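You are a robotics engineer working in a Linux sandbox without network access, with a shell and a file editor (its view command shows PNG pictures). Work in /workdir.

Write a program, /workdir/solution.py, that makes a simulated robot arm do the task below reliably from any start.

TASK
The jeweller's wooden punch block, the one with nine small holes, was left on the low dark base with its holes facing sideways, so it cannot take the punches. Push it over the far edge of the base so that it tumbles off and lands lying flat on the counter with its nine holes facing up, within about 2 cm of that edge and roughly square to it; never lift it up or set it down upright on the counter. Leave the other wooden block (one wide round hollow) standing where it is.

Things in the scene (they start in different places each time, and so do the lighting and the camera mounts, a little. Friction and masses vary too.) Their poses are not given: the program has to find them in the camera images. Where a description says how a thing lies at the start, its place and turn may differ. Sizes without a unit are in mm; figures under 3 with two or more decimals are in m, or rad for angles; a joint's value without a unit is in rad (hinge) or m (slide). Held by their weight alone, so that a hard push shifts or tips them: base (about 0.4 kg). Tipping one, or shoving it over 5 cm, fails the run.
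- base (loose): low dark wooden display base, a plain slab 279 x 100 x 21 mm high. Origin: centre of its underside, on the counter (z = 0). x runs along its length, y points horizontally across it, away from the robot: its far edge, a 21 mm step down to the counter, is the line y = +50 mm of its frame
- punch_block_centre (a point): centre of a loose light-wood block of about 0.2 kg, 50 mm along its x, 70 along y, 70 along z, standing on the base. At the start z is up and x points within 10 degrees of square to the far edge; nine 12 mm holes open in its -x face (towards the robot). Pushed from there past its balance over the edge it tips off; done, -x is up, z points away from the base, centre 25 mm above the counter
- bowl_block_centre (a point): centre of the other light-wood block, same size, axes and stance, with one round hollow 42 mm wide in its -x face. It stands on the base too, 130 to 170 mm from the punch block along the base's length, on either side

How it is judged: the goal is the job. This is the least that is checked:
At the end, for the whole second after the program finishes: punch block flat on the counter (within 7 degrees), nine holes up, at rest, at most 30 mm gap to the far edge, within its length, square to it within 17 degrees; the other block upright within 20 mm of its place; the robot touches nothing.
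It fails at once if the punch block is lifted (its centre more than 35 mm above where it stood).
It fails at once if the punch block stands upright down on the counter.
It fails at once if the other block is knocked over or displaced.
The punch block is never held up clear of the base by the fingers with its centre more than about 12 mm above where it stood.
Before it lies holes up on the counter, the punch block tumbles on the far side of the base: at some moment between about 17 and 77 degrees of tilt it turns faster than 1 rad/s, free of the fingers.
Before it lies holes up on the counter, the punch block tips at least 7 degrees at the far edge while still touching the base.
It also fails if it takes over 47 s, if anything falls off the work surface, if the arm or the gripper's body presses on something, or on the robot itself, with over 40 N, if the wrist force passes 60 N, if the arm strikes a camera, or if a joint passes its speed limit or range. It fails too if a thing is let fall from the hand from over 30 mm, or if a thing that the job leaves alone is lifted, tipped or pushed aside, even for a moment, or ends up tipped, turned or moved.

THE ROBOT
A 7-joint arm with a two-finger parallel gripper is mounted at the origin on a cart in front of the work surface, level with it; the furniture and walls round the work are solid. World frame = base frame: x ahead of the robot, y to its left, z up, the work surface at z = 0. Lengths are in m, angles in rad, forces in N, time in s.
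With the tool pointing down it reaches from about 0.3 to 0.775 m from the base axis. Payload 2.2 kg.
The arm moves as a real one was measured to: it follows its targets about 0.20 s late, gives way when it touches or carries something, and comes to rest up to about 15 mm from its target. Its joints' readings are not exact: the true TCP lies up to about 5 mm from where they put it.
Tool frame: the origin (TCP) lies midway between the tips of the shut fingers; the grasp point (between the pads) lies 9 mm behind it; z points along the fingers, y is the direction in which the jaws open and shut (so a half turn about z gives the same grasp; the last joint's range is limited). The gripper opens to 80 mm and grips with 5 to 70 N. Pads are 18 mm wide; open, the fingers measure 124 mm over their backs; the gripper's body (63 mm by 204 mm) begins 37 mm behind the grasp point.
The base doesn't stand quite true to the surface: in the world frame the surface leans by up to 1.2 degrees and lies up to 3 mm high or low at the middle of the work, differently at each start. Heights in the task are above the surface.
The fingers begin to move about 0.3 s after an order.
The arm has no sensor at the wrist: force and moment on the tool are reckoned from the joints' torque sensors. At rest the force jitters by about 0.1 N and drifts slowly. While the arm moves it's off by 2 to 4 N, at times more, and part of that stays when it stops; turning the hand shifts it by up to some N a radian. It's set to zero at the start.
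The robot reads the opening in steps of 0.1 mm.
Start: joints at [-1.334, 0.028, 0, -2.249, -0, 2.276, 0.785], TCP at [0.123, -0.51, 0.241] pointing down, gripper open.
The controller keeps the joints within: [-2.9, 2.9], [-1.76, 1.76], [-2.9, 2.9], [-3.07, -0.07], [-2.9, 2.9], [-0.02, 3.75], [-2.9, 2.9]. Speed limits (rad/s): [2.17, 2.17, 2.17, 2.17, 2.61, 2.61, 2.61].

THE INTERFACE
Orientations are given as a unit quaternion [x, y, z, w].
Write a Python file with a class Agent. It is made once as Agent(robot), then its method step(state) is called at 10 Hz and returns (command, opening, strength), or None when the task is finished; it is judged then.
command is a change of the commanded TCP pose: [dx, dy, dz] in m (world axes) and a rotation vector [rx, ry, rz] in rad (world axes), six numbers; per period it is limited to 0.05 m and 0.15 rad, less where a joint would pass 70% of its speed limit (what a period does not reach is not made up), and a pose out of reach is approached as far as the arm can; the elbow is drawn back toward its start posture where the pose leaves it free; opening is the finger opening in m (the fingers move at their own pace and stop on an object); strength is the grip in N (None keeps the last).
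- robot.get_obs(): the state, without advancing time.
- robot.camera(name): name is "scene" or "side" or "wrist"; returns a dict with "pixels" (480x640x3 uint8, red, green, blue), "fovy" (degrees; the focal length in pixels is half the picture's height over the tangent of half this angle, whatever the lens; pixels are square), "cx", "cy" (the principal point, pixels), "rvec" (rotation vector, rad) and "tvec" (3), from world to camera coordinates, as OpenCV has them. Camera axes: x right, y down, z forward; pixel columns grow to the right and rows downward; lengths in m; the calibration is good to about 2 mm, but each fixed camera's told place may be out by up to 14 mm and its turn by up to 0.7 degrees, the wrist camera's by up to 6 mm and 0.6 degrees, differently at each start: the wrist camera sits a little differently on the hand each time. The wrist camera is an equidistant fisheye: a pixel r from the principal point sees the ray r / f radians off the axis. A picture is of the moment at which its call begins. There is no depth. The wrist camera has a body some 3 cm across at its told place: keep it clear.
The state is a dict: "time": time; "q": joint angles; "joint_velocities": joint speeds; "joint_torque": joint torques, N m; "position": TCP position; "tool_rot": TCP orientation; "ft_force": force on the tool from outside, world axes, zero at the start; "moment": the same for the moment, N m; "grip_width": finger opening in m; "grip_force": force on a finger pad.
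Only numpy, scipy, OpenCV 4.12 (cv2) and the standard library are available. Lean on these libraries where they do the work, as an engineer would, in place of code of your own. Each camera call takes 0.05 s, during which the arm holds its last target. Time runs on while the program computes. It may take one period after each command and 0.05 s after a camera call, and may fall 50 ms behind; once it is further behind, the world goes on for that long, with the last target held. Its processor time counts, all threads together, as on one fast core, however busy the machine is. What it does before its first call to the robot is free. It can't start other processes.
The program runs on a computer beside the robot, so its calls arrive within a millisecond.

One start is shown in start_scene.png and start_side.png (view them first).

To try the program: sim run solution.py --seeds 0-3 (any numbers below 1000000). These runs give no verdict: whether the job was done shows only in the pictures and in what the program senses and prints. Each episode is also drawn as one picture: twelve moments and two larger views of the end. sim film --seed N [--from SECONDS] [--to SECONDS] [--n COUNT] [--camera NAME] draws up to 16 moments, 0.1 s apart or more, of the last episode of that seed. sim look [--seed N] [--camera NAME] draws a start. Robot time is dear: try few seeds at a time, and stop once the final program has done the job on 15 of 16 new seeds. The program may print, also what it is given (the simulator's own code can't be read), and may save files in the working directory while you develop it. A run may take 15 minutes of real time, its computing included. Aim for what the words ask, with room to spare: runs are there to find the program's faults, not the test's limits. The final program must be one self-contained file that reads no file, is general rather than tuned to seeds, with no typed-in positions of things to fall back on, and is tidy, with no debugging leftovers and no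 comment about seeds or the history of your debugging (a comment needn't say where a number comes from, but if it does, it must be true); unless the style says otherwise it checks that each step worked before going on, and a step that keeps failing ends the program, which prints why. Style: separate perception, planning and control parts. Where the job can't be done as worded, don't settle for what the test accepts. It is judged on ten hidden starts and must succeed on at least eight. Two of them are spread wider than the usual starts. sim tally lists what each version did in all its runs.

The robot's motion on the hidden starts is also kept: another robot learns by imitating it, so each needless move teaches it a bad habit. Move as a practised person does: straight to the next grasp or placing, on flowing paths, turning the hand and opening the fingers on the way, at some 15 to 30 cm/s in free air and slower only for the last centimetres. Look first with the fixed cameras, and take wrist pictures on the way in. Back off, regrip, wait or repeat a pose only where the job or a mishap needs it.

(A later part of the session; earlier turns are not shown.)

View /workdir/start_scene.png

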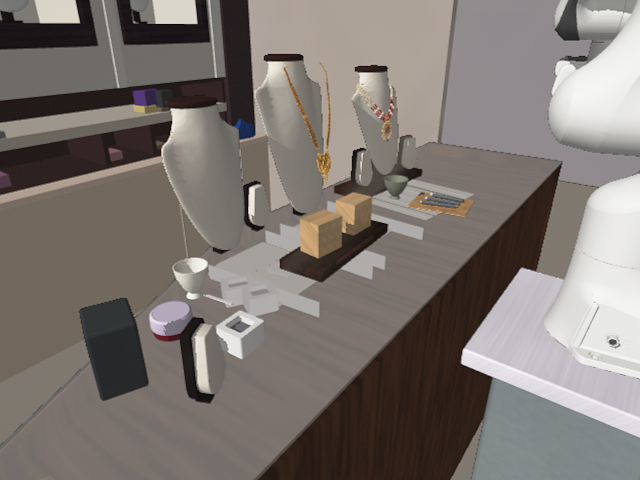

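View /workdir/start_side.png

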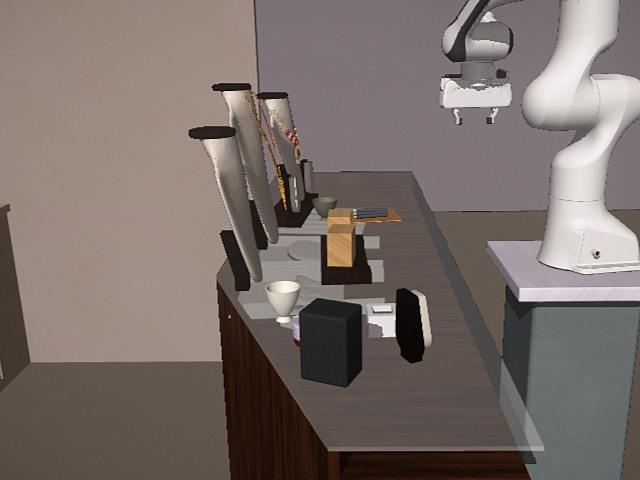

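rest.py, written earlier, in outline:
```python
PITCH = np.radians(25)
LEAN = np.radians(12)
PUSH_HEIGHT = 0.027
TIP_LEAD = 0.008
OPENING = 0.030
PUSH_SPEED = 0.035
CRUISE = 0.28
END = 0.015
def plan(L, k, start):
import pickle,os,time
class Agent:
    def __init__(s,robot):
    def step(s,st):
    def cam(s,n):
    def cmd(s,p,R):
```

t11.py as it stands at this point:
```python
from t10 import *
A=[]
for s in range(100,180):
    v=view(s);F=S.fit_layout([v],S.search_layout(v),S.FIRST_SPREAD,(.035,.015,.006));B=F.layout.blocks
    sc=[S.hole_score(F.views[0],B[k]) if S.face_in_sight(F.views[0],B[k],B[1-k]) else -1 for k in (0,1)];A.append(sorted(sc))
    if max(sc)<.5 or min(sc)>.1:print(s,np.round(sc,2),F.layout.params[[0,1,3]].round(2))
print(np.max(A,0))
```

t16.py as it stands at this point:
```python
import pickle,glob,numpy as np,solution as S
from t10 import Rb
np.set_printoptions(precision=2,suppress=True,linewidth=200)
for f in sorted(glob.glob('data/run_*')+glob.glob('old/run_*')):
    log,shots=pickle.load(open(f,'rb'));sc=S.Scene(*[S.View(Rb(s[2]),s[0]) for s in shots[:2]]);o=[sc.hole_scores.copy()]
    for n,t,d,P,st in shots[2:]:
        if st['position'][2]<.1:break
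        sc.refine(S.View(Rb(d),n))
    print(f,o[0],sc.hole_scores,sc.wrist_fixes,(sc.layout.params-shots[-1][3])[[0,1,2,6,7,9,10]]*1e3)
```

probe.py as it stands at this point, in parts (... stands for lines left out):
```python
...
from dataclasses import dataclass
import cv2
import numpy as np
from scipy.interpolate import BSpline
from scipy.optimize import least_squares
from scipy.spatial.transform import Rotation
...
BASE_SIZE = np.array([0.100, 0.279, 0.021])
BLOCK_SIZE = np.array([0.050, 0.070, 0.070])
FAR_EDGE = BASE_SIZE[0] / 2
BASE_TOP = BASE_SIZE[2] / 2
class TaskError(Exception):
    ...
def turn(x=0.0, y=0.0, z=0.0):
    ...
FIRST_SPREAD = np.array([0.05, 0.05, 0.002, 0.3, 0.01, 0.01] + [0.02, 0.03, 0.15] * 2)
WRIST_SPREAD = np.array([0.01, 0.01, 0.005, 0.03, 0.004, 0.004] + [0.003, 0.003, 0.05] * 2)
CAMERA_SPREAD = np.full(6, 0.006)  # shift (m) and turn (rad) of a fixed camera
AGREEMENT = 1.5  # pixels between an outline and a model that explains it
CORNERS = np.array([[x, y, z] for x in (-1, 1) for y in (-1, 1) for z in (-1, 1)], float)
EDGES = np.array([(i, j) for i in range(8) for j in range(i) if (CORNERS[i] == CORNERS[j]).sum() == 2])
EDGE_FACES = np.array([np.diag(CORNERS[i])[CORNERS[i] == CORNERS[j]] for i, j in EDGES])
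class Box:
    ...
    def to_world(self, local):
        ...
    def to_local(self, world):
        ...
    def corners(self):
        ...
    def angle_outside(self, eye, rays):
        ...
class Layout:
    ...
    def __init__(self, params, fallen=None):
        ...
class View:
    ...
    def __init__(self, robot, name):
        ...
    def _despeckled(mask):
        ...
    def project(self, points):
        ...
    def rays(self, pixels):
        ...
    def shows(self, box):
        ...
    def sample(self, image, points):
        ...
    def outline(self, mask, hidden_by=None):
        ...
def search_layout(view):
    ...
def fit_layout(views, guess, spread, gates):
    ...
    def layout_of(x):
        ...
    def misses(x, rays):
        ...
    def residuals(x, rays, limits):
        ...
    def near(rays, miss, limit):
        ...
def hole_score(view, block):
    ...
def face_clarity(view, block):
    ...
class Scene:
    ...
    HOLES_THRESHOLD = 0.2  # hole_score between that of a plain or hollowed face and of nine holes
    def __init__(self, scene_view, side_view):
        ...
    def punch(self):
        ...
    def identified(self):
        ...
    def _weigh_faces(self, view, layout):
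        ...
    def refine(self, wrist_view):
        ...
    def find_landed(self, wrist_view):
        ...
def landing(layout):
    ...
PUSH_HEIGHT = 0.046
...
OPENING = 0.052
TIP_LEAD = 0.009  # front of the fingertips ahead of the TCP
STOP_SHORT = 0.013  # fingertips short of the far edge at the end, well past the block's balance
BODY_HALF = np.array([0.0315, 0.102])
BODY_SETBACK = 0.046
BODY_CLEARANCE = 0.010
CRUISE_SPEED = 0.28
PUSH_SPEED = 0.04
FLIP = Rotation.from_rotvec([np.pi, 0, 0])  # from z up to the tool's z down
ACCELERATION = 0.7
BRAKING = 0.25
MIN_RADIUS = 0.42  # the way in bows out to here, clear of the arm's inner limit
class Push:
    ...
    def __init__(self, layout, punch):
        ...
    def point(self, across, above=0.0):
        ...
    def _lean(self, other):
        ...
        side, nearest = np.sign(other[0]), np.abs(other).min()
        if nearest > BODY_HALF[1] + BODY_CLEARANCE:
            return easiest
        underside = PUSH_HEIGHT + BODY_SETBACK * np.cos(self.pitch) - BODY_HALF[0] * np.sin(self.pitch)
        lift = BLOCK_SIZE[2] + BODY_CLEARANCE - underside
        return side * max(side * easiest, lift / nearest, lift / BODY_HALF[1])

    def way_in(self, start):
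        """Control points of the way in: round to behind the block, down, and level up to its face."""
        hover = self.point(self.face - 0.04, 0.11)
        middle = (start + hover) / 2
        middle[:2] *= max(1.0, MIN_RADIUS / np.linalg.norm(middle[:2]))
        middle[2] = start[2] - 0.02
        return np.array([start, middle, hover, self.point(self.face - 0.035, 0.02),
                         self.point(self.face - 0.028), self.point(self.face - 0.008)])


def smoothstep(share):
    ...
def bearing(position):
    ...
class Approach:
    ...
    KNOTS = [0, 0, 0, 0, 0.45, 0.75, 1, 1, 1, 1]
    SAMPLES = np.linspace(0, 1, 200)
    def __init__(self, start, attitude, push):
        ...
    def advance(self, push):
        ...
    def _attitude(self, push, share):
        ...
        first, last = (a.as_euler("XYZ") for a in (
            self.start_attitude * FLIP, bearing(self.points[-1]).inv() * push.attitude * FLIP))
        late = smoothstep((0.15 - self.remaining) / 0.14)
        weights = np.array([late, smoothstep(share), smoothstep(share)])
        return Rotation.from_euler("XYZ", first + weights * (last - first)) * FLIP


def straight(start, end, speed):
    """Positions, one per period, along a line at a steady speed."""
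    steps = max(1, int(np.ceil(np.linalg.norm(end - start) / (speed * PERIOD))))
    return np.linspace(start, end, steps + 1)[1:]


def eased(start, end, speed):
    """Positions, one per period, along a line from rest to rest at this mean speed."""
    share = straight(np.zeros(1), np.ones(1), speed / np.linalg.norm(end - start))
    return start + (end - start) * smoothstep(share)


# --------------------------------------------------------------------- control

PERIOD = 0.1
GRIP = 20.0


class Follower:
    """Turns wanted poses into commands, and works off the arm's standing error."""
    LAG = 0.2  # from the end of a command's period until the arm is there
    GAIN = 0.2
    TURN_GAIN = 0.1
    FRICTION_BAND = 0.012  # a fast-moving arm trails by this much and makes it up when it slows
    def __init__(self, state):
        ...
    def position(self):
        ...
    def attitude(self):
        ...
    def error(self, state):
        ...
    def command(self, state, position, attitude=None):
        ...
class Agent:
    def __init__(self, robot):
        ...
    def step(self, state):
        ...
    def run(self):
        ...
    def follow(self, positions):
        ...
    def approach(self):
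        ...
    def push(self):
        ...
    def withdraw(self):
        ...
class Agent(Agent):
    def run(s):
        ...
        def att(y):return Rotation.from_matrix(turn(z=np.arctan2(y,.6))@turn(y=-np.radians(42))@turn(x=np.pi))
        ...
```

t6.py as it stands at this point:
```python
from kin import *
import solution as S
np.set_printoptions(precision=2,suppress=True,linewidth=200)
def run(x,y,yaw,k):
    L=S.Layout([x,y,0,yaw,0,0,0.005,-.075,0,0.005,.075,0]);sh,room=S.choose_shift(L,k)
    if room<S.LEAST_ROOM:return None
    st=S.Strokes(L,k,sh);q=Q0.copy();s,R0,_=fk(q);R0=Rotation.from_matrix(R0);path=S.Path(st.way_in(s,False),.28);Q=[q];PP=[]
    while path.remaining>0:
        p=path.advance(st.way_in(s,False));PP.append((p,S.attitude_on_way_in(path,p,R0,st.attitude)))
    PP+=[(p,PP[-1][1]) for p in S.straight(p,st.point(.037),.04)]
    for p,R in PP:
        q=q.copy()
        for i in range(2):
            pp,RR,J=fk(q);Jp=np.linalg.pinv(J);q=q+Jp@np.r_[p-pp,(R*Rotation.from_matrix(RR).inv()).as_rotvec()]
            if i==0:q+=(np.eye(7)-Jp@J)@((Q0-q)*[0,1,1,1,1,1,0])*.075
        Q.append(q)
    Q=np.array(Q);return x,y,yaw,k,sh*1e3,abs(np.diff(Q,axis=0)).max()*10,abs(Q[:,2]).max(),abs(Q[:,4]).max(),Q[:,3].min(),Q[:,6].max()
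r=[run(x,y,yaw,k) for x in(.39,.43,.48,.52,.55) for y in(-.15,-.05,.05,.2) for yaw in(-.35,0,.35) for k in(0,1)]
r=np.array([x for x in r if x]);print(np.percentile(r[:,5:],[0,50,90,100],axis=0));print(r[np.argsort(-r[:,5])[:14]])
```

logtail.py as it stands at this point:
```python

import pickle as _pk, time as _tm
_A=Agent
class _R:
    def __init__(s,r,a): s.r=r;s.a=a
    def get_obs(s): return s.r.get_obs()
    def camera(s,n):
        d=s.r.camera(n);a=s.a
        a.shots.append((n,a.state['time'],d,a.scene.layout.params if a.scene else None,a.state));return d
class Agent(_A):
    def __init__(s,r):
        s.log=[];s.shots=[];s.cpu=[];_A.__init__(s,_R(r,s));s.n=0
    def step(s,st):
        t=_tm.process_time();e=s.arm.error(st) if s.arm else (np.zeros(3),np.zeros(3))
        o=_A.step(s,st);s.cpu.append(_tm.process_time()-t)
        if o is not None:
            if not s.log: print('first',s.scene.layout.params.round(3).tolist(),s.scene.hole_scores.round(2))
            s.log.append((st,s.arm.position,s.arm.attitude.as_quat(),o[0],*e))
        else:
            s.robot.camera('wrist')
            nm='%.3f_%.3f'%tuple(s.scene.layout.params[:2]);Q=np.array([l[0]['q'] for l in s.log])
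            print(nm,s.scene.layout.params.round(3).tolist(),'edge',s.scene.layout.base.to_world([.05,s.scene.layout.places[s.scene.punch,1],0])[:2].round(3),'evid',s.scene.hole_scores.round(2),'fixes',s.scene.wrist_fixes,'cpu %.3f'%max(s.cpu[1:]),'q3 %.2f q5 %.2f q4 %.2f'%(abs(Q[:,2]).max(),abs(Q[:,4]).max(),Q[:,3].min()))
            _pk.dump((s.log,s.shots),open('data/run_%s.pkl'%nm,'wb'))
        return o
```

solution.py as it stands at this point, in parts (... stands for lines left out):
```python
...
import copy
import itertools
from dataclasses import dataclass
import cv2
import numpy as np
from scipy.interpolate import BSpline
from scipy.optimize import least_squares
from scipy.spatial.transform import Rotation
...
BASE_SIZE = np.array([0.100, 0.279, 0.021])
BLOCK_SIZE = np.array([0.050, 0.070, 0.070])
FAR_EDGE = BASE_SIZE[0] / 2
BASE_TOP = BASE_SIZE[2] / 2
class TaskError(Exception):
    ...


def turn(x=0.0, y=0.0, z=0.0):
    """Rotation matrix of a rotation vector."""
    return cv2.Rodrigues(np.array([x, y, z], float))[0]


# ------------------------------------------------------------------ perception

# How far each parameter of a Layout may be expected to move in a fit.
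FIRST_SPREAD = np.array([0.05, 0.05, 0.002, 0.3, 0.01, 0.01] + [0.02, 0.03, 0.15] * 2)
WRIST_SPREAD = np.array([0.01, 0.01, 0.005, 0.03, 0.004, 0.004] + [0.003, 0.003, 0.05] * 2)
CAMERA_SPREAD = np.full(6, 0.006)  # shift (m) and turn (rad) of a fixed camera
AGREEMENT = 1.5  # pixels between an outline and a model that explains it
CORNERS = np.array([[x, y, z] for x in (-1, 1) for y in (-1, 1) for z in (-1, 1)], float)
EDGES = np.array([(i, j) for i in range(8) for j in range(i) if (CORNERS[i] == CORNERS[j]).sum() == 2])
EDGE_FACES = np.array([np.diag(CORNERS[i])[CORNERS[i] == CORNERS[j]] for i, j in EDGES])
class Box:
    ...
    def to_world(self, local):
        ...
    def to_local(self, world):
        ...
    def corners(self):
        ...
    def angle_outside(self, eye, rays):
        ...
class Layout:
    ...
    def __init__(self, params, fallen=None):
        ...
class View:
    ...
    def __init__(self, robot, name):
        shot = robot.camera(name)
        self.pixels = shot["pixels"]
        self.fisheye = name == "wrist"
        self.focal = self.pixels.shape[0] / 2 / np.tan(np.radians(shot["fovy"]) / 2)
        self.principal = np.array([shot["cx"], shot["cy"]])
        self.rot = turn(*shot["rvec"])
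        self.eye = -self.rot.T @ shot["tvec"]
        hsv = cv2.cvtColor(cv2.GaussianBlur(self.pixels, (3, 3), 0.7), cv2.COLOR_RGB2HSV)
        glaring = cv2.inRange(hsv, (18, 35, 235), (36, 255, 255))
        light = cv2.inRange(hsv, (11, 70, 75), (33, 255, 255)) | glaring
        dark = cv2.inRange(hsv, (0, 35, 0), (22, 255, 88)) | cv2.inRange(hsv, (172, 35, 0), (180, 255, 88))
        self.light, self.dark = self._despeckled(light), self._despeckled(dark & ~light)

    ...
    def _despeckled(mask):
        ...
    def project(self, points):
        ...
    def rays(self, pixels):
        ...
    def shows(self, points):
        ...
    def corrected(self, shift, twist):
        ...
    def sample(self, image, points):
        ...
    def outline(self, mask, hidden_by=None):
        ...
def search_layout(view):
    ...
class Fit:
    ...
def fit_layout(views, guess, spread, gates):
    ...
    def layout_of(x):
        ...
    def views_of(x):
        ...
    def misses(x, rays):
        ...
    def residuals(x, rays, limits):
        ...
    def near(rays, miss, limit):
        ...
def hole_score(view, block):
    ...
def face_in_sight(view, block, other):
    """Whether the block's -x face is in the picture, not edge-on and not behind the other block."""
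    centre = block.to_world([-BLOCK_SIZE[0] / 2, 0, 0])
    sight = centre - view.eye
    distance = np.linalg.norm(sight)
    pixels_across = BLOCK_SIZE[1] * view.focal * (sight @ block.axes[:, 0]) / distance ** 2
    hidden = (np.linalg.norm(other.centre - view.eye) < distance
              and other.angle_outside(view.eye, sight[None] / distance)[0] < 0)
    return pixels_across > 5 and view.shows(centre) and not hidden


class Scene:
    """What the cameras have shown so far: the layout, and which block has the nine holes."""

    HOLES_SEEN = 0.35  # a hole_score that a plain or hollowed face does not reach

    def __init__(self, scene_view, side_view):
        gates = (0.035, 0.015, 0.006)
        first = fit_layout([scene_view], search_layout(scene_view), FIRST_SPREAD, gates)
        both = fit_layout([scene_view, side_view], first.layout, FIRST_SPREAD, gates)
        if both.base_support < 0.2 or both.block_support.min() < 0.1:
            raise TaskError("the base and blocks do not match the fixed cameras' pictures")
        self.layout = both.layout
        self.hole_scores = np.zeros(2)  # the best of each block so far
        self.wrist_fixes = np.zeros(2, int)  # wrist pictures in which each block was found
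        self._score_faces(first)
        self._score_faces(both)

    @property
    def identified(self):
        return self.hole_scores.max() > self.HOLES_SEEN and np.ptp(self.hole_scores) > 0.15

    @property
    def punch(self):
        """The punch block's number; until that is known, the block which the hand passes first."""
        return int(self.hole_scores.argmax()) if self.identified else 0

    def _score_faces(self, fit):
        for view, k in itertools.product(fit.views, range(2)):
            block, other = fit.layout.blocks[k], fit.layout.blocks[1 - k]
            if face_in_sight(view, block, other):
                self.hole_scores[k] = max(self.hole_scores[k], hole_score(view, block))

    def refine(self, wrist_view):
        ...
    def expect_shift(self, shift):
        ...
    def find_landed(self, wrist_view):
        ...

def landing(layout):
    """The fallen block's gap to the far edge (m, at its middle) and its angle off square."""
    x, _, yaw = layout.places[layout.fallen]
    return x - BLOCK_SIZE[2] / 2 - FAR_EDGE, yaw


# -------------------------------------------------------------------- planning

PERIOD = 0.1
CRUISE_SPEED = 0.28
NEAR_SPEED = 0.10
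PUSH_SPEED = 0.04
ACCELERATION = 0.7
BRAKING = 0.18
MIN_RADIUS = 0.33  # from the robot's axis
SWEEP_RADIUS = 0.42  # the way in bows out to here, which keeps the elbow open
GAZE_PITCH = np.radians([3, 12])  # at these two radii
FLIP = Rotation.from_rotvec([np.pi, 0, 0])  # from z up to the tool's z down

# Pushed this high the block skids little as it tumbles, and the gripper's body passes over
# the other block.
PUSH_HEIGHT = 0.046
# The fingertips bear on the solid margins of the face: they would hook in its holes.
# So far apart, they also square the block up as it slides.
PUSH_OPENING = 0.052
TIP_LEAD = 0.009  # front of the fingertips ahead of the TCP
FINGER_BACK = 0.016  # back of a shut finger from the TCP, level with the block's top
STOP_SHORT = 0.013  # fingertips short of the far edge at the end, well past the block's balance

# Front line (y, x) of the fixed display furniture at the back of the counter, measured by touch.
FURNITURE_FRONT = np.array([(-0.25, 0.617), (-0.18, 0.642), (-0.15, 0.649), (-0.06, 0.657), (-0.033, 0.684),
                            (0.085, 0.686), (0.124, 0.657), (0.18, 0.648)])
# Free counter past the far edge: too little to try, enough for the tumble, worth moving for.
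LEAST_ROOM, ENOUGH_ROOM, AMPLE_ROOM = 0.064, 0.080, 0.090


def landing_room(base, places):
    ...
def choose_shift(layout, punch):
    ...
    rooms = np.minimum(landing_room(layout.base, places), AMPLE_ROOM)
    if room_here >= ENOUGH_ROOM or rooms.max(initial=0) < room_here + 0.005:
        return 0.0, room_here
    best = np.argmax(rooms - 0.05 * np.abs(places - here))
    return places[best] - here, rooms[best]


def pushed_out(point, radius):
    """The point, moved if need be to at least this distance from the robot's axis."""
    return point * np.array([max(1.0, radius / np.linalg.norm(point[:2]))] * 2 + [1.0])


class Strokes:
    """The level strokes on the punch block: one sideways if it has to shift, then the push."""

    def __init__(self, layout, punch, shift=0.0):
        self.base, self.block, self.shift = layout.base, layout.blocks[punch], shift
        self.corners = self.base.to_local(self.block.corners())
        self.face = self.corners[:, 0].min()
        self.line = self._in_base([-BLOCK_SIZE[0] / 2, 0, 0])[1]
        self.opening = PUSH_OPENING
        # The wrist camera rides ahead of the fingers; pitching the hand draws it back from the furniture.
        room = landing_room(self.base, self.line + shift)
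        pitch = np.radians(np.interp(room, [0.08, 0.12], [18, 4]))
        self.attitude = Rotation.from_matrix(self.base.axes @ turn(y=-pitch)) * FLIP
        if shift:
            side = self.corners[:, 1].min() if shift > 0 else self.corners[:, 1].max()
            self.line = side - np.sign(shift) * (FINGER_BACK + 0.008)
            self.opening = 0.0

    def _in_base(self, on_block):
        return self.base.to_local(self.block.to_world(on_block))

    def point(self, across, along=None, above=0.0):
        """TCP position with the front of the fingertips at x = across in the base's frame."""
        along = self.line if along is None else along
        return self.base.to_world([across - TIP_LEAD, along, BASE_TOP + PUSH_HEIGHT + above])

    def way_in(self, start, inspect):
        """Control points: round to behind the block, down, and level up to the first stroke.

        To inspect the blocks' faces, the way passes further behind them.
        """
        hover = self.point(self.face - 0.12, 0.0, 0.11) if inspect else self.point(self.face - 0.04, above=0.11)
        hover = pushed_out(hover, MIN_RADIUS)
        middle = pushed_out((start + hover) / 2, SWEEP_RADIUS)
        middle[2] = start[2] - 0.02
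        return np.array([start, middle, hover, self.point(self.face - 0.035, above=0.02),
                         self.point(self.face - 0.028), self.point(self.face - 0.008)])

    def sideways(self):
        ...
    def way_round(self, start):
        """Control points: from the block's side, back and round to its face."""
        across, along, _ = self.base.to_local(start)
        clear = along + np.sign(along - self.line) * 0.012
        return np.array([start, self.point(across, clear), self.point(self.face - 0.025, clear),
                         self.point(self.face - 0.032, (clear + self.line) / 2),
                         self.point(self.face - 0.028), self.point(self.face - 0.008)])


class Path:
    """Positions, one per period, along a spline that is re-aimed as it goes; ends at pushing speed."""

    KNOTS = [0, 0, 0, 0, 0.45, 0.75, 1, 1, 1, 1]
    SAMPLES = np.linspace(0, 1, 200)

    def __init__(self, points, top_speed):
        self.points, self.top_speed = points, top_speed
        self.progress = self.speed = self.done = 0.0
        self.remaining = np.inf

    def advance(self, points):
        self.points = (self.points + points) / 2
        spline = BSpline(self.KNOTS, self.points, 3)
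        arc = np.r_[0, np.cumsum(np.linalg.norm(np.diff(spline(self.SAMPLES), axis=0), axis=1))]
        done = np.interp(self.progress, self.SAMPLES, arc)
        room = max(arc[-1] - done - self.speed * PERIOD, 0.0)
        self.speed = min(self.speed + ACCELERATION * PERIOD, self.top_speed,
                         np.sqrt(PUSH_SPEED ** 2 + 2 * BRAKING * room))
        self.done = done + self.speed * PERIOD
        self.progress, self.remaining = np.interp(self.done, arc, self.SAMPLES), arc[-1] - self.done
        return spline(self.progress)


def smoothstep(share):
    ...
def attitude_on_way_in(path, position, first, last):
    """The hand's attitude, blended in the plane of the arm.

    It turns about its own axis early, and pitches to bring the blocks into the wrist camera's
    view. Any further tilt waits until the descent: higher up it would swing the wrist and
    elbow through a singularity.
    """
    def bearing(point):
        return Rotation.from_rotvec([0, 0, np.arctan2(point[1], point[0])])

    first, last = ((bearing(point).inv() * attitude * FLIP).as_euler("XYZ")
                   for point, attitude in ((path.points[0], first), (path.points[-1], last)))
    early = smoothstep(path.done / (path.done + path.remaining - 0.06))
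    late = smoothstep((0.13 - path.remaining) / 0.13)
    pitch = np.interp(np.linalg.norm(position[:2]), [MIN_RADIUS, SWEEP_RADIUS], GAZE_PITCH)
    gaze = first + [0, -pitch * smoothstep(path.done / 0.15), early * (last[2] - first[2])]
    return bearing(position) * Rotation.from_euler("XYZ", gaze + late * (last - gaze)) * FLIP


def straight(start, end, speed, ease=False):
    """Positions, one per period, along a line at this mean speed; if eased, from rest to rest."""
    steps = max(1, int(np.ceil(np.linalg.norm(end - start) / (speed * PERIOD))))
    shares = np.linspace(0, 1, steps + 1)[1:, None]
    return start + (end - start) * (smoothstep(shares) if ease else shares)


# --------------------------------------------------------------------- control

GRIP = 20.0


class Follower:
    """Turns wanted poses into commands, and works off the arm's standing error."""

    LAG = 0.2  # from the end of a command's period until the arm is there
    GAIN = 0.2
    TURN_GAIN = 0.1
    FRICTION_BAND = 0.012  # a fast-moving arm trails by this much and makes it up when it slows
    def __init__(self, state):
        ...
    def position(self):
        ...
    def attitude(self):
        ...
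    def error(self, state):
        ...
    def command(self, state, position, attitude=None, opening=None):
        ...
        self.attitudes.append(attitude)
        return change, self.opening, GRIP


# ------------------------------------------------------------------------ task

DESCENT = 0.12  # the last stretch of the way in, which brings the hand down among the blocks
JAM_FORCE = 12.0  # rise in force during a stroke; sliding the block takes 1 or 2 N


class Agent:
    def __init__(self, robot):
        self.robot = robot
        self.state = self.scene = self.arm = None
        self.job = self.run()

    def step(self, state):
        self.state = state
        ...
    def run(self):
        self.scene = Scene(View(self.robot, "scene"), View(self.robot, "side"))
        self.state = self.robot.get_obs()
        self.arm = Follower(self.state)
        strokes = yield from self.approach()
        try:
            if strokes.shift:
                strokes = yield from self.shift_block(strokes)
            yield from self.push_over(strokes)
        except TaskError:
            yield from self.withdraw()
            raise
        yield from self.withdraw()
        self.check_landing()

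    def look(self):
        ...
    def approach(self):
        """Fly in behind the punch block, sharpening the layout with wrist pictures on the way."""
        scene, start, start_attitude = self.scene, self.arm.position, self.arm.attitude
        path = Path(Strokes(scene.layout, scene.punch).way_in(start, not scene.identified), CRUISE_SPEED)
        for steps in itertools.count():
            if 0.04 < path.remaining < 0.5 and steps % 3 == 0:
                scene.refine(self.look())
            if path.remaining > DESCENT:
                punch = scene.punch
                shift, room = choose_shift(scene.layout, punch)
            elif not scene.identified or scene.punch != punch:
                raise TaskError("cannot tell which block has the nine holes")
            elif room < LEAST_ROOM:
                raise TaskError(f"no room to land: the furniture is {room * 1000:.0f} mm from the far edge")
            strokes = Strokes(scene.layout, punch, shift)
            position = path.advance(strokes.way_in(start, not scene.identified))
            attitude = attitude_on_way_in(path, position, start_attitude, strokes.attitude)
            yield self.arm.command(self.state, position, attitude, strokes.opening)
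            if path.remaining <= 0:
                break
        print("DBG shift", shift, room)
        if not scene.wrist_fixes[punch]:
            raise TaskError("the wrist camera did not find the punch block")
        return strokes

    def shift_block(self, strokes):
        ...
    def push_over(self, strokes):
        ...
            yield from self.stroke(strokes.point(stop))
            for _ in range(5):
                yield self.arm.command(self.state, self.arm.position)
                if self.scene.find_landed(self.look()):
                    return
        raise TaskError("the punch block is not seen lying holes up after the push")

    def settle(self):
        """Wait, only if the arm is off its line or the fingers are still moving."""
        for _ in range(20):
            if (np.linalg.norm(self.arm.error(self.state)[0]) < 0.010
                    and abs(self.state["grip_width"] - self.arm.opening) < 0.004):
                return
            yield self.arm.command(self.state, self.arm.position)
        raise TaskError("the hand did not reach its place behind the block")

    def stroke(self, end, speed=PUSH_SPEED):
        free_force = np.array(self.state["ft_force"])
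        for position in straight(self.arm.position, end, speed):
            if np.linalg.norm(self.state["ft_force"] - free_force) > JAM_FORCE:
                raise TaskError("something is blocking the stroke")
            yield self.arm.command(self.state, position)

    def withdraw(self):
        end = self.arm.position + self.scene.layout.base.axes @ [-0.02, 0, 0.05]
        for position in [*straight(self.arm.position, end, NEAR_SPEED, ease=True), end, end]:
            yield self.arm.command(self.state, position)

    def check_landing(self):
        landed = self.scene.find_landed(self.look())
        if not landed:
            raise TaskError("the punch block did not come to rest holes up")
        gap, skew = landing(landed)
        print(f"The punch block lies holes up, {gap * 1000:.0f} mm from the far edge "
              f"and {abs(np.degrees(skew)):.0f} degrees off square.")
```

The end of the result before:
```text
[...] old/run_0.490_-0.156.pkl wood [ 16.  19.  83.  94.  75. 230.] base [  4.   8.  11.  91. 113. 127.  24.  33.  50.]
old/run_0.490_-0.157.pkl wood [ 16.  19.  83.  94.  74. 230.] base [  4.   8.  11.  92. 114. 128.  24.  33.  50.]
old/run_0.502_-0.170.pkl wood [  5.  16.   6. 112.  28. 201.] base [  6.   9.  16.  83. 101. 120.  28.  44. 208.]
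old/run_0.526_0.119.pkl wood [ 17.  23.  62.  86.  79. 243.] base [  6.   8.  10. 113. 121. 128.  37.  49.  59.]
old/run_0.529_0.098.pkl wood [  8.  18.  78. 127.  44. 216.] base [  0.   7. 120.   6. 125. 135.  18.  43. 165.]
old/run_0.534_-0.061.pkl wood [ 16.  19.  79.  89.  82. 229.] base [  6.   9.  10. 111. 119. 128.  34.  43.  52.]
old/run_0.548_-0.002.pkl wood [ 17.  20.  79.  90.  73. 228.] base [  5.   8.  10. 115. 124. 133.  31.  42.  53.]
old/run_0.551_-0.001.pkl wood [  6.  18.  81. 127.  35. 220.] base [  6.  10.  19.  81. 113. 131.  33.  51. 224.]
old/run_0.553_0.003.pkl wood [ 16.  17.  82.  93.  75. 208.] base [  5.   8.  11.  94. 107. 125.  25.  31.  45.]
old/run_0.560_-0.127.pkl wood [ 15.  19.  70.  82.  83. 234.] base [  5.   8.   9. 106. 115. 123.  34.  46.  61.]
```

```bash
cd /workdir; python3 - <<'E'
exec(open('ed.py').read())
rep("        light = cv2.inRange(hsv, (11, 70, 75), (33, 255, 255)) | glaring","        shaded = cv2.inRange(hsv, (14, 65, 45), (25, 255, 255))\n        light = cv2.inRange(hsv, (11, 70, 85), (33, 255, 255)) | glaring | shaded")
rep("(18, 35, 235)","(18, 35, 228)")
between("    @property\n    def identified","    def _score_faces",'''    @property
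    def punch(self):
        """The punch block's number; None until its holes have been seen."""
        if self.hole_scores.max() > self.HOLES_SEEN and np.ptp(self.hole_scores) > 0.15:
            return int(self.hole_scores.argmax())
        return None

''')
between("def pushed_out","class Strokes",'''def pushed_out(point, radius):
    """The point, moved if need be to at least this distance from the robot's axis."""
    return point * np.array([max(1.0, radius / np.linalg.norm(point[:2]))] * 2 + [1.0])


def bow(start, end):
    """A control point between two others that takes the hand round the robot's axis."""
    radius = min(SWEEP_RADIUS, np.linalg.norm([start[:2], end[:2]], axis=1).mean())
    middle = pushed_out((start + end) / 2, radius)
    middle[2] = 0.7 * start[2] + 0.3 * end[2]
    return middle


def hand_attitude(base, pitch, yaw=0.0):
    return Rotation.from_matrix(base.axes @ turn(z=yaw) @ turn(y=-pitch)) * FLIP


class Inspection:
    """A place short of the blocks from which the wrist camera sees both their -x faces."""

    def __init__(self, layout):
        across, along, _ = layout.places.mean(axis=0)
        self.place = pushed_out(layout.base.to_world([across - 0.145, along - 0.07, 0.21]), MIN_RADIUS)
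        self.attitude = hand_attitude(layout.base, gaze_pitch(self.place))

    def way_in(self, start):
        return np.array([start, bow(start, self.place), self.place])


''')
rep("Rotation.from_matrix(self.base.axes @ turn(y=-pitch)) * FLIP","hand_attitude(self.base, pitch)")
between("    def way_in(self, start, inspect)","                         self.point(self.face - 0.028), self.point(self.face - 0.008)])\n\n    def sideways",'''    def way_in(self, start):
        """Control points: round to behind the block, down, and level up to the first stroke."""
        hover = pushed_out(self.point(self.face - 0.04, above=0.11), MIN_RADIUS)
        return np.array([start, bow(start, hover), hover, self.point(self.face - 0.035, above=0.02),
''')
between("class Path:","    def advance",'''def plan_tidying(layout):
    """Poses from which and to which to slide the landed block, held by its sides, up to the edge.

    The hand is pitched no more than the wrist camera needs to clear the furniture, and holds
    the block far enough out for its body to clear the other block. None if no hold does both.
    """
    base, other = layout.base, layout.blocks[1 - layout.fallen]
    x, y, yaw = layout.places[layout.fallen]
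    height = BLOCK_SIZE[0] - 0.013 - BASE_TOP
    for pitch, inset in itertools.product(np.radians([4, 12, 20, 28]), (0.0, 0.01, 0.02)):
        poses = [(base.to_world(np.array([across, y, height]) + turn(z=angle) @ [-inset, 0, 0]),
                  hand_attitude(base, pitch, angle))
                 for across, angle in ((x, yaw), (FAR_EDGE + TIDY_GAP + BLOCK_SIZE[2] / 2, 0.0))]
        camera = poses[0][0] + poses[0][1].apply(WRIST_CAMERA)
        body = np.vstack([other.to_local(position + attitude.apply(BODY_HEEL)) for position, attitude in poses])
        if (camera[0] + 0.035 < np.interp(camera[1], *FURNITURE_FRONT.T)
                and (np.abs(body) - BLOCK_SIZE / 2).max(axis=1).min() > 0.006):
            return poses
    return None


class Path:
    """Positions, one per period, along a spline that is re-aimed as it goes; ends at pushing speed."""

    SAMPLES = np.linspace(0, 1, 200)

    def __init__(self, points, top_speed, speed=0.0):
        self.points, self.top_speed, self.speed = points, top_speed, speed
        self.degree = min(3, len(points) - 1)
        self.knots = np.pad(np.linspace(0, 1, len(points) - self.degree + 1), self.degree, "edge")
        self.progress = self.done = 0.0
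        self.remaining = np.inf

''')
rep("BSpline(self.KNOTS, self.points, 3)","BSpline(self.knots, self.points, self.degree)")
rep("def pushed_out",'''def gaze_pitch(position):
    """Pitch that brings the blocks into the wrist camera's view, as far as the elbow allows."""
    return np.interp(np.linalg.norm(position[:2]), [MIN_RADIUS, SWEEP_RADIUS], np.radians([4, 12]))


def pushed_out''')
rep("GAZE_PITCH = np.radians([3, 12])  # at these two radii\n","")
between("    early = smoothstep","    return bearing(position)",'''    early = smoothstep(path.done / max(path.done + path.remaining - 0.06, 0.05))
    late = smoothstep(1 - path.remaining / min(0.13, path.done + path.remaining))
    shares = np.array([early, smoothstep(path.done / 0.15), early])
    gaze = first + shares * (np.array([0, -gaze_pitch(position), last[2]]) - first)
''')
rep("# Front line","""TIDY_GAP = 0.013  # left between the edge and a block that landed too far out
WRIST_CAMERA = np.array([0.081, 0.014, -0.092])  # in the tool frame
BODY_HEEL = np.linspace([-0.0315, -0.102, -0.046], [-0.0315, 0.102, -0.046], 41)  # lowest edge of the body

# Front line""".replace("TIDY","TIDY",1))
rep("balance\n\nTIDY_GAP","balance\nTIDY_GAP")
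between("def straight(","# ------------------------------------------------------------------"+"--- control",'''def straight(start, end, speed):
    """Positions, one per period, along a line at a steady speed."""
    steps = max(1, int(np.ceil(np.linalg.norm(end - start) / (speed * PERIOD))))
    return np.linspace(start, end, steps + 1)[1:]


def eased(start, end, speed):
    """Poses, one per period, from rest at one pose to rest at another, at this mean speed."""
    shift, twist = end[0] - start[0], end[1] * start[1].inv()
    steps = int(max(np.linalg.norm(shift) / speed, twist.magnitude() / TURN_SPEED) / PERIOD) + 1
    return [(start[0] + share * shift, twist ** share * start[1])
            for share in smoothstep(np.linspace(0, 1, steps + 1)[1:])]


''')
rep("ACCELERATION = 0.7","TURN_SPEED = 0.4\nACCELERATION = 0.7")
rep("GRIP = 20.0","GRIP = 15.0")
rep("sliding the block takes 1 or 2 N\n","sliding the block takes 1 or 2 N\nMOST_GAP = 0.024\nMOST_SKEW = np.radians(13)\nWIDE_OPEN = 0.080\n")
between("        strokes = yield from self.approach()","        print(\"DBG shift",'''        speed = yield from self.identify()
        strokes = yield from self.approach(speed)
        try:
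            if strokes.shift:
                strokes = yield from self.shift_block(strokes)
            yield from self.push_over(strokes)
        except TaskError:
            yield from self.withdraw()
            raise
        yield from self.withdraw()
        yield from self.finish()

    def look(self):
        return View(self.robot, "wrist")

    def identify(self):
        """If the fixed cameras missed the holes, head for a view of them until they are seen.

        Returns the speed that the hand has by then.
        """
        scene, start, start_attitude = self.scene, self.arm.position, self.arm.attitude
        path = Path(Inspection(scene.layout).way_in(start), CRUISE_SPEED)
        steps = looks_there = 0
        while scene.punch is None:
            goal = Inspection(scene.layout)
            position = path.advance(goal.way_in(start))
            yield self.arm.command(self.state, position,
                                   attitude_on_way_in(path, position, start_attitude, goal.attitude), PUSH_OPENING)
            steps += 1
            if path.remaining < 0.25 and steps % 2 == 0:
                scene.refine(self.look())
                looks_there += path.remaining <= 0
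            if looks_there > 4:
                raise TaskError("cannot tell which block has the nine holes")
        return path.speed

    def approach(self, speed):
        """Fly in behind the punch block, sharpening the layout with wrist pictures on the way."""
        scene, start, start_attitude = self.scene, self.arm.position, self.arm.attitude
        punch = scene.punch
        shift, room = choose_shift(scene.layout, punch)
        path = Path(Strokes(scene.layout, punch, shift).way_in(start), CRUISE_SPEED, speed)
        for steps in itertools.count(1):
            if 0.04 < path.remaining < 0.4 and steps % 3 == 0:
                scene.refine(self.look())
            if scene.punch != punch:
                raise TaskError("the pictures disagree about which block has the nine holes")
            if path.remaining > DESCENT:
                shift, room = choose_shift(scene.layout, punch)
            elif room < LEAST_ROOM:
                raise TaskError(f"no room to land: the furniture is {room * 1000:.0f} mm from the far edge")
            strokes = Strokes(scene.layout, punch, shift)
            position = path.advance(strokes.way_in(start))
            attitude = attitude_on_way_in(path, position, start_attitude, strokes.attitude)
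            yield self.arm.command(self.state, position, attitude, strokes.opening)
            if path.remaining <= 0:
                break
''')
rep('''    def settle(self):
        """Wait, only if the arm is off its line or the fingers are still moving."""
        for _ in range(20):
            if (np.linalg.norm(self.arm.error(self.state)[0]) < 0.010
                    and abs(self.state["grip_width"] - self.arm.opening) < 0.004):
                return
            yield self.arm.command(self.state, self.arm.position)
        raise TaskError("the hand did not reach its place behind the block")
''','''    def finish(self):
        """Check how the block lies, and slide it up to the edge if it skidded far or askew."""
        landed = self.see_landed()
        gap, skew = landing(landed)
        if gap > MOST_GAP or skew > MOST_SKEW:
            print("DBG tidy", gap, skew)
            yield from self.tidy(landed)
            gap, skew = landing(self.see_landed())
        report = f"lies holes up, {gap * 1000:.0f} mm from the far edge and {np.degrees(skew):.0f} degrees off square"
        if gap > MOST_GAP or skew > MOST_SKEW:
            raise TaskError(f"the punch block {report}, and could not be brought closer")
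        print(f"Done: the punch block {report}.")

    def see_landed(self):
        landed = self.scene.find_landed(self.look())
        if not landed:
            raise TaskError("the punch block did not come to rest holes up")
        return landed

    def tidy(self, landed):
        """Take the lying block by its sides and slide it along the counter, where there is room to."""
        poses = plan_tidying(landed)
        if poses is None:
            return
        (position, attitude), tidied = poses
        yield from self.move((position + [0, 0, 0.03], attitude), NEAR_SPEED, WIDE_OPEN)
        yield from self.settle(tolerance=0.003)
        yield from self.move((position, attitude), PUSH_SPEED)
        yield self.arm.command(self.state, position, opening=0.0)
        yield from self.settle(width=BLOCK_SIZE[1])
        yield from self.move(tidied, PUSH_SPEED / 2)
        yield self.arm.command(self.state, tidied[0], opening=WIDE_OPEN)
        yield from self.settle()
        yield from self.withdraw()

    def settle(self, tolerance=0.010, width=None):
        """Wait, only while the arm is off its line or the fingers are not at their width."""
        width = self.arm.opening if width is None else width
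        for _ in range(25):
            if (np.linalg.norm(self.arm.error(self.state)[0]) < tolerance
                    and abs(self.state["grip_width"] - width) < 0.003):
                return
            yield self.arm.command(self.state, self.arm.position)
        raise TaskError("the hand or its fingers did not reach their place")

    def move(self, pose, speed, opening=None):
        for position, attitude in eased((self.arm.position, self.arm.attitude), pose, speed):
            yield self.arm.command(self.state, position, attitude, opening)
''')
s=s[:s.index("    def withdraw")]+'''    def withdraw(self):
        """Rise clear of the block, to where the wrist camera sees all of it."""
        end = self.arm.position + self.scene.layout.base.axes @ [-0.01, 0, 0.05]
        yield from self.move((end, self.arm.attitude), NEAR_SPEED)
        for _ in range(2):
            yield self.arm.command(self.state, end)
'''
rep("- FAR_EDGE, yaw","- FAR_EDGE, abs(yaw)")
save()
E
python3 t11.py | tail -3; python3 t16.py | cut -c1-120|head -12;  sed -i 's/way_in(s,False)/way_in(s)/g' t6.py; OMP_NUM_THREADS=1 python3 t6.py | head -4; sed -i 's/s.scene.layout.places\[s.scene.punch,1\]/s.scene.layout.places[s.scene.punch or 0,1]/' logtail.py; mv data/run_* old/; cat solution.py logtail.py > dev.py; sim run dev.py --seeds 115,116,142,106,165,1 | grep -v drawn
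```

```text
175 [0.19 0.86] [ 0.48 -0.05 -0.32]
178 [-1.   -0.04] [ 0.54 -0.06  0.19]
[0.20590269 0.90507975]
data/run_0.436_-0.154.pkl [0. 0.] [0.06 0.91] [5 5] [ 3.8  -7.73  8.38 -0.57 -1.   -0.92 -3.09]
data/run_0.449_-0.048.pkl [0.66 0.  ] [0.95 0.09] [4 2] [-0.1   0.03  0.16 -0.39 -0.2  -0.32 -0.04]
data/run_0.473_-0.014.pkl [0.  0.5] [0.04 0.5 ] [6 4] [-0.12  0.09 -0.37 -0.32 -0.65 -0.49  0.1 ]
data/run_0.478_-0.069.pkl [0. 0.] [0.96 0.17] [4 2] [-3.93 17.55 -3.75 -1.04  0.51  0.01 -2.32]
data/run_0.504_-0.090.pkl [0.42 0.  ] [0.79 0.12] [3 2] [-0.18 -0.04 -0.28 -0.39 -2.66 -0.48  0.17]
data/run_0.506_-0.168.pkl [0.   0.71] [0.03 0.89] [5 4] [ 0.83  1.95  0.52 -1.45  0.44 -0.99 -0.01]
data/run_0.529_0.098.pkl [0.   0.09] [0.49 0.1 ] [2 2] [11.68 14.58  3.65 -1.89  2.25 -0.69 -1.49]
data/run_0.544_0.002.pkl [0.04 0.04] [0.04 0.66] [3 3] [-0.02  0.05  0.12 -0.02 -0.06 -0.11 -0.23]
old/run_0.433_0.184.pkl [0.   0.85] [0.   0.85] [5 5] [ 0.02  0.15  0.73  0.5   0.02  0.45 -0.61]
old/run_0.433_0.185.pkl [0.   0.85] [0.   0.85] [5 4] [-0.01  0.11  0.63  0.2   0.11  0.12 -0.31]
old/run_0.441_-0.164.pkl [0. 0.] [0.02 0.91] [5 5] [ 0.05  0.13  0.41 -0.32 -0.04 -0.38 -0.95]
old/run_0.454_0.025.pkl [0.57 0.  ] [0.57 0.  ] [6 5] [ 0.02 -0.03  0.46 -0.13 -0.65  0.09 -0.93]
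[[ 0.9   0.14  0.06 -3.05  0.79]
 [ 0.99  0.37  0.25 -2.85  0.95]
 [ 1.47  0.5   0.67 -2.77  1.83]
 [ 2.03  0.58  0.89 -2.5   2.29]]
seed 115: ran (7.87 s, 0.12 s of it while the program computed)
  peaks (forces smoothed over 0.04 s; joint_speed as a share of its limit): {'wrist_N': 1.44, 'joint_speed': 0.4}
  printed:
    first [0.478, -0.068, 0.0, 0.225, -0.007, -0.002, 0.007, -0.074, 0.186, 0.002, 0.086, -0.078] [0. 0.]
    DBG shift 0.0 0.10917796336754079
    Done: the punch block lies holes up, 21 mm from the far edge and 6 degrees off square.
    0.474_-0.051 [0.474, -0.051, -0.004, 0.243, -0.027, -0.003, 0.005, -0.073, 0.158, 0.001, 0.085, -0.071] edge [ 0.54 -0.11] evid [0.96 0.  ] fixes [5 4] cpu 0.046 q3 0.23 q5 0.13 q4 -2.81
seed 116: ran (8.72 s, 0.12 s of it while the program computed)
  peaks (forces smoothed over 0.04 s; joint_speed as a share of its limit): {'wrist_N': 2.01, 'joint_speed': 0.38}
  printed:
    first [0.529, 0.098, 0.0, 0.313, -0.0, 0.001, -0.007, -0.059, 0.213, 0.01, 0.076, -0.048] [0.   0.09]
    DBG shift 0.0 0.06516601556085674
    Done: the punch block lies holes up, 7 mm from the far edge and 12 degrees off square.
    0.540_0.111 [0.54, 0.111, 0.003, 0.324, -0.01, -0.012, -0.008, -0.057, 0.218, 0.01, 0.076, -0.078] edge [0.605 0.073] evid [0.91 0.09] fixes [5 3] cpu 0.051 q3 0.36 q5 0.18 q4 -2.83
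seed 142: ran (7.76 s, 0.16 s of it while the program computed)
  peaks (forces smoothed over 0.04 s; joint_speed as a share of its limit): {'wrist_N': 2.22, 'joint_speed': 0.32}
  printed:
    first [0.447, -0.157, -0.001, 0.335, 0.001, 0.0, 0.009, -0.066, 0.032, 0.004, 0.04, 0.158] [0. 0.]
    DBG shift 0.0 0.17986974039516324
    Done: the punch block lies holes up, 21 mm from the far edge and 9 degrees off square.
    0.443_-0.162 [0.443, -0.162, -0.0, 0.352, 0.005, 0.007, 0.005, -0.072, 0.059, 0.002, 0.035, 0.124] edge [ 0.478 -0.112] evid [0.06 0.83] fixes [5 5] cpu 0.049 q3 0.20 q5 0.14 q4 -2.87
seed 106: ran (13.18 s, 0.13 s of it while the program computed)
  peaks (forces smoothed over 0.04 s; joint_speed as a share of its limit): {'wrist_N': 5.48, 'joint_speed': 0.39}
  printed:
    first [0.46, -0.051, 0.001, -0.019, 0.008, -0.001, 0.002, -0.074, -0.195, 0.002, 0.032, -0.258] [0.02 0.84]
    DBG shift 0.0 0.16150044992746695
    DBG tidy 0.025947003390080117 0.05223181707550602
    Done: the punch block lies holes up, 17 mm from the far edge and 3 degrees off square.
    0.462_-0.046 [0.462, -0.046, 0.003, -0.008, 0.011, -0.018, 0.0, -0.071, -0.107, 0.002, 0.032, -0.222] edge [ 0.512 -0.015] evid [0.06 0.84] fixes [6 4] cpu 0.048 q3 0.45 q5 0.26 q4 -2.91
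seed 165: ran (8.31 s, 0.11 s of it while the program computed)
  peaks (forces smoothed over 0.04 s; joint_speed as a share of its limit): {'wrist_N': 1.43, 'joint_speed': 0.38}
  printed:
    first [0.533, 0.012, -0.002, 0.314, -0.01, -0.002, -0.002, -0.066, 0.149, 0.002, 0.068, 0.118] [0.   0.06]
    DBG shift 0.0 0.08592265860373695
    Done: the punch block lies holes up, 12 mm from the far edge and 3 degrees off square.
    0.528_0.025 [0.528, 0.025, -0.002, 0.324, -0.03, -0.008, -0.003, -0.064, 0.151, 0.002, 0.068, 0.12] edge [ 0.596 -0.019] evid [0.75 0.06] fixes [5 4] cpu 0.051 q3 0.36 q5 0.23 q4 -2.79
seed 1: ran (8.12 s, 0.12 s of it while the program computed)
  peaks (forces smoothed over 0.04 s; joint_speed as a share of its limit): {'wrist_N': 1.8, 'joint_speed': 0.39}
  printed:
    first [0.466, 0.042, -0.001, 0.315, 0.007, 0.007, -0.002, -0.064, -0.009, 0.008, 0.08, -0.01] [0.73 0.06]
    DBG shift 0.0 0.16037433173404686
    Done: the punch block lies holes up, 23 mm from the far edge and 2 degrees off square.
    0.459_0.047 [0.459, 0.047, 0.004, 0.333, -0.03, 0.011, -0.004, -0.064, -0.03, 0.006, 0.077, 0.012] edge [0.528 0.003] evid [0.88 0.1 ] fixes [4 3] cpu 0.060 q3 0.33 q5 0.18 q4 -2.86
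6 run
```

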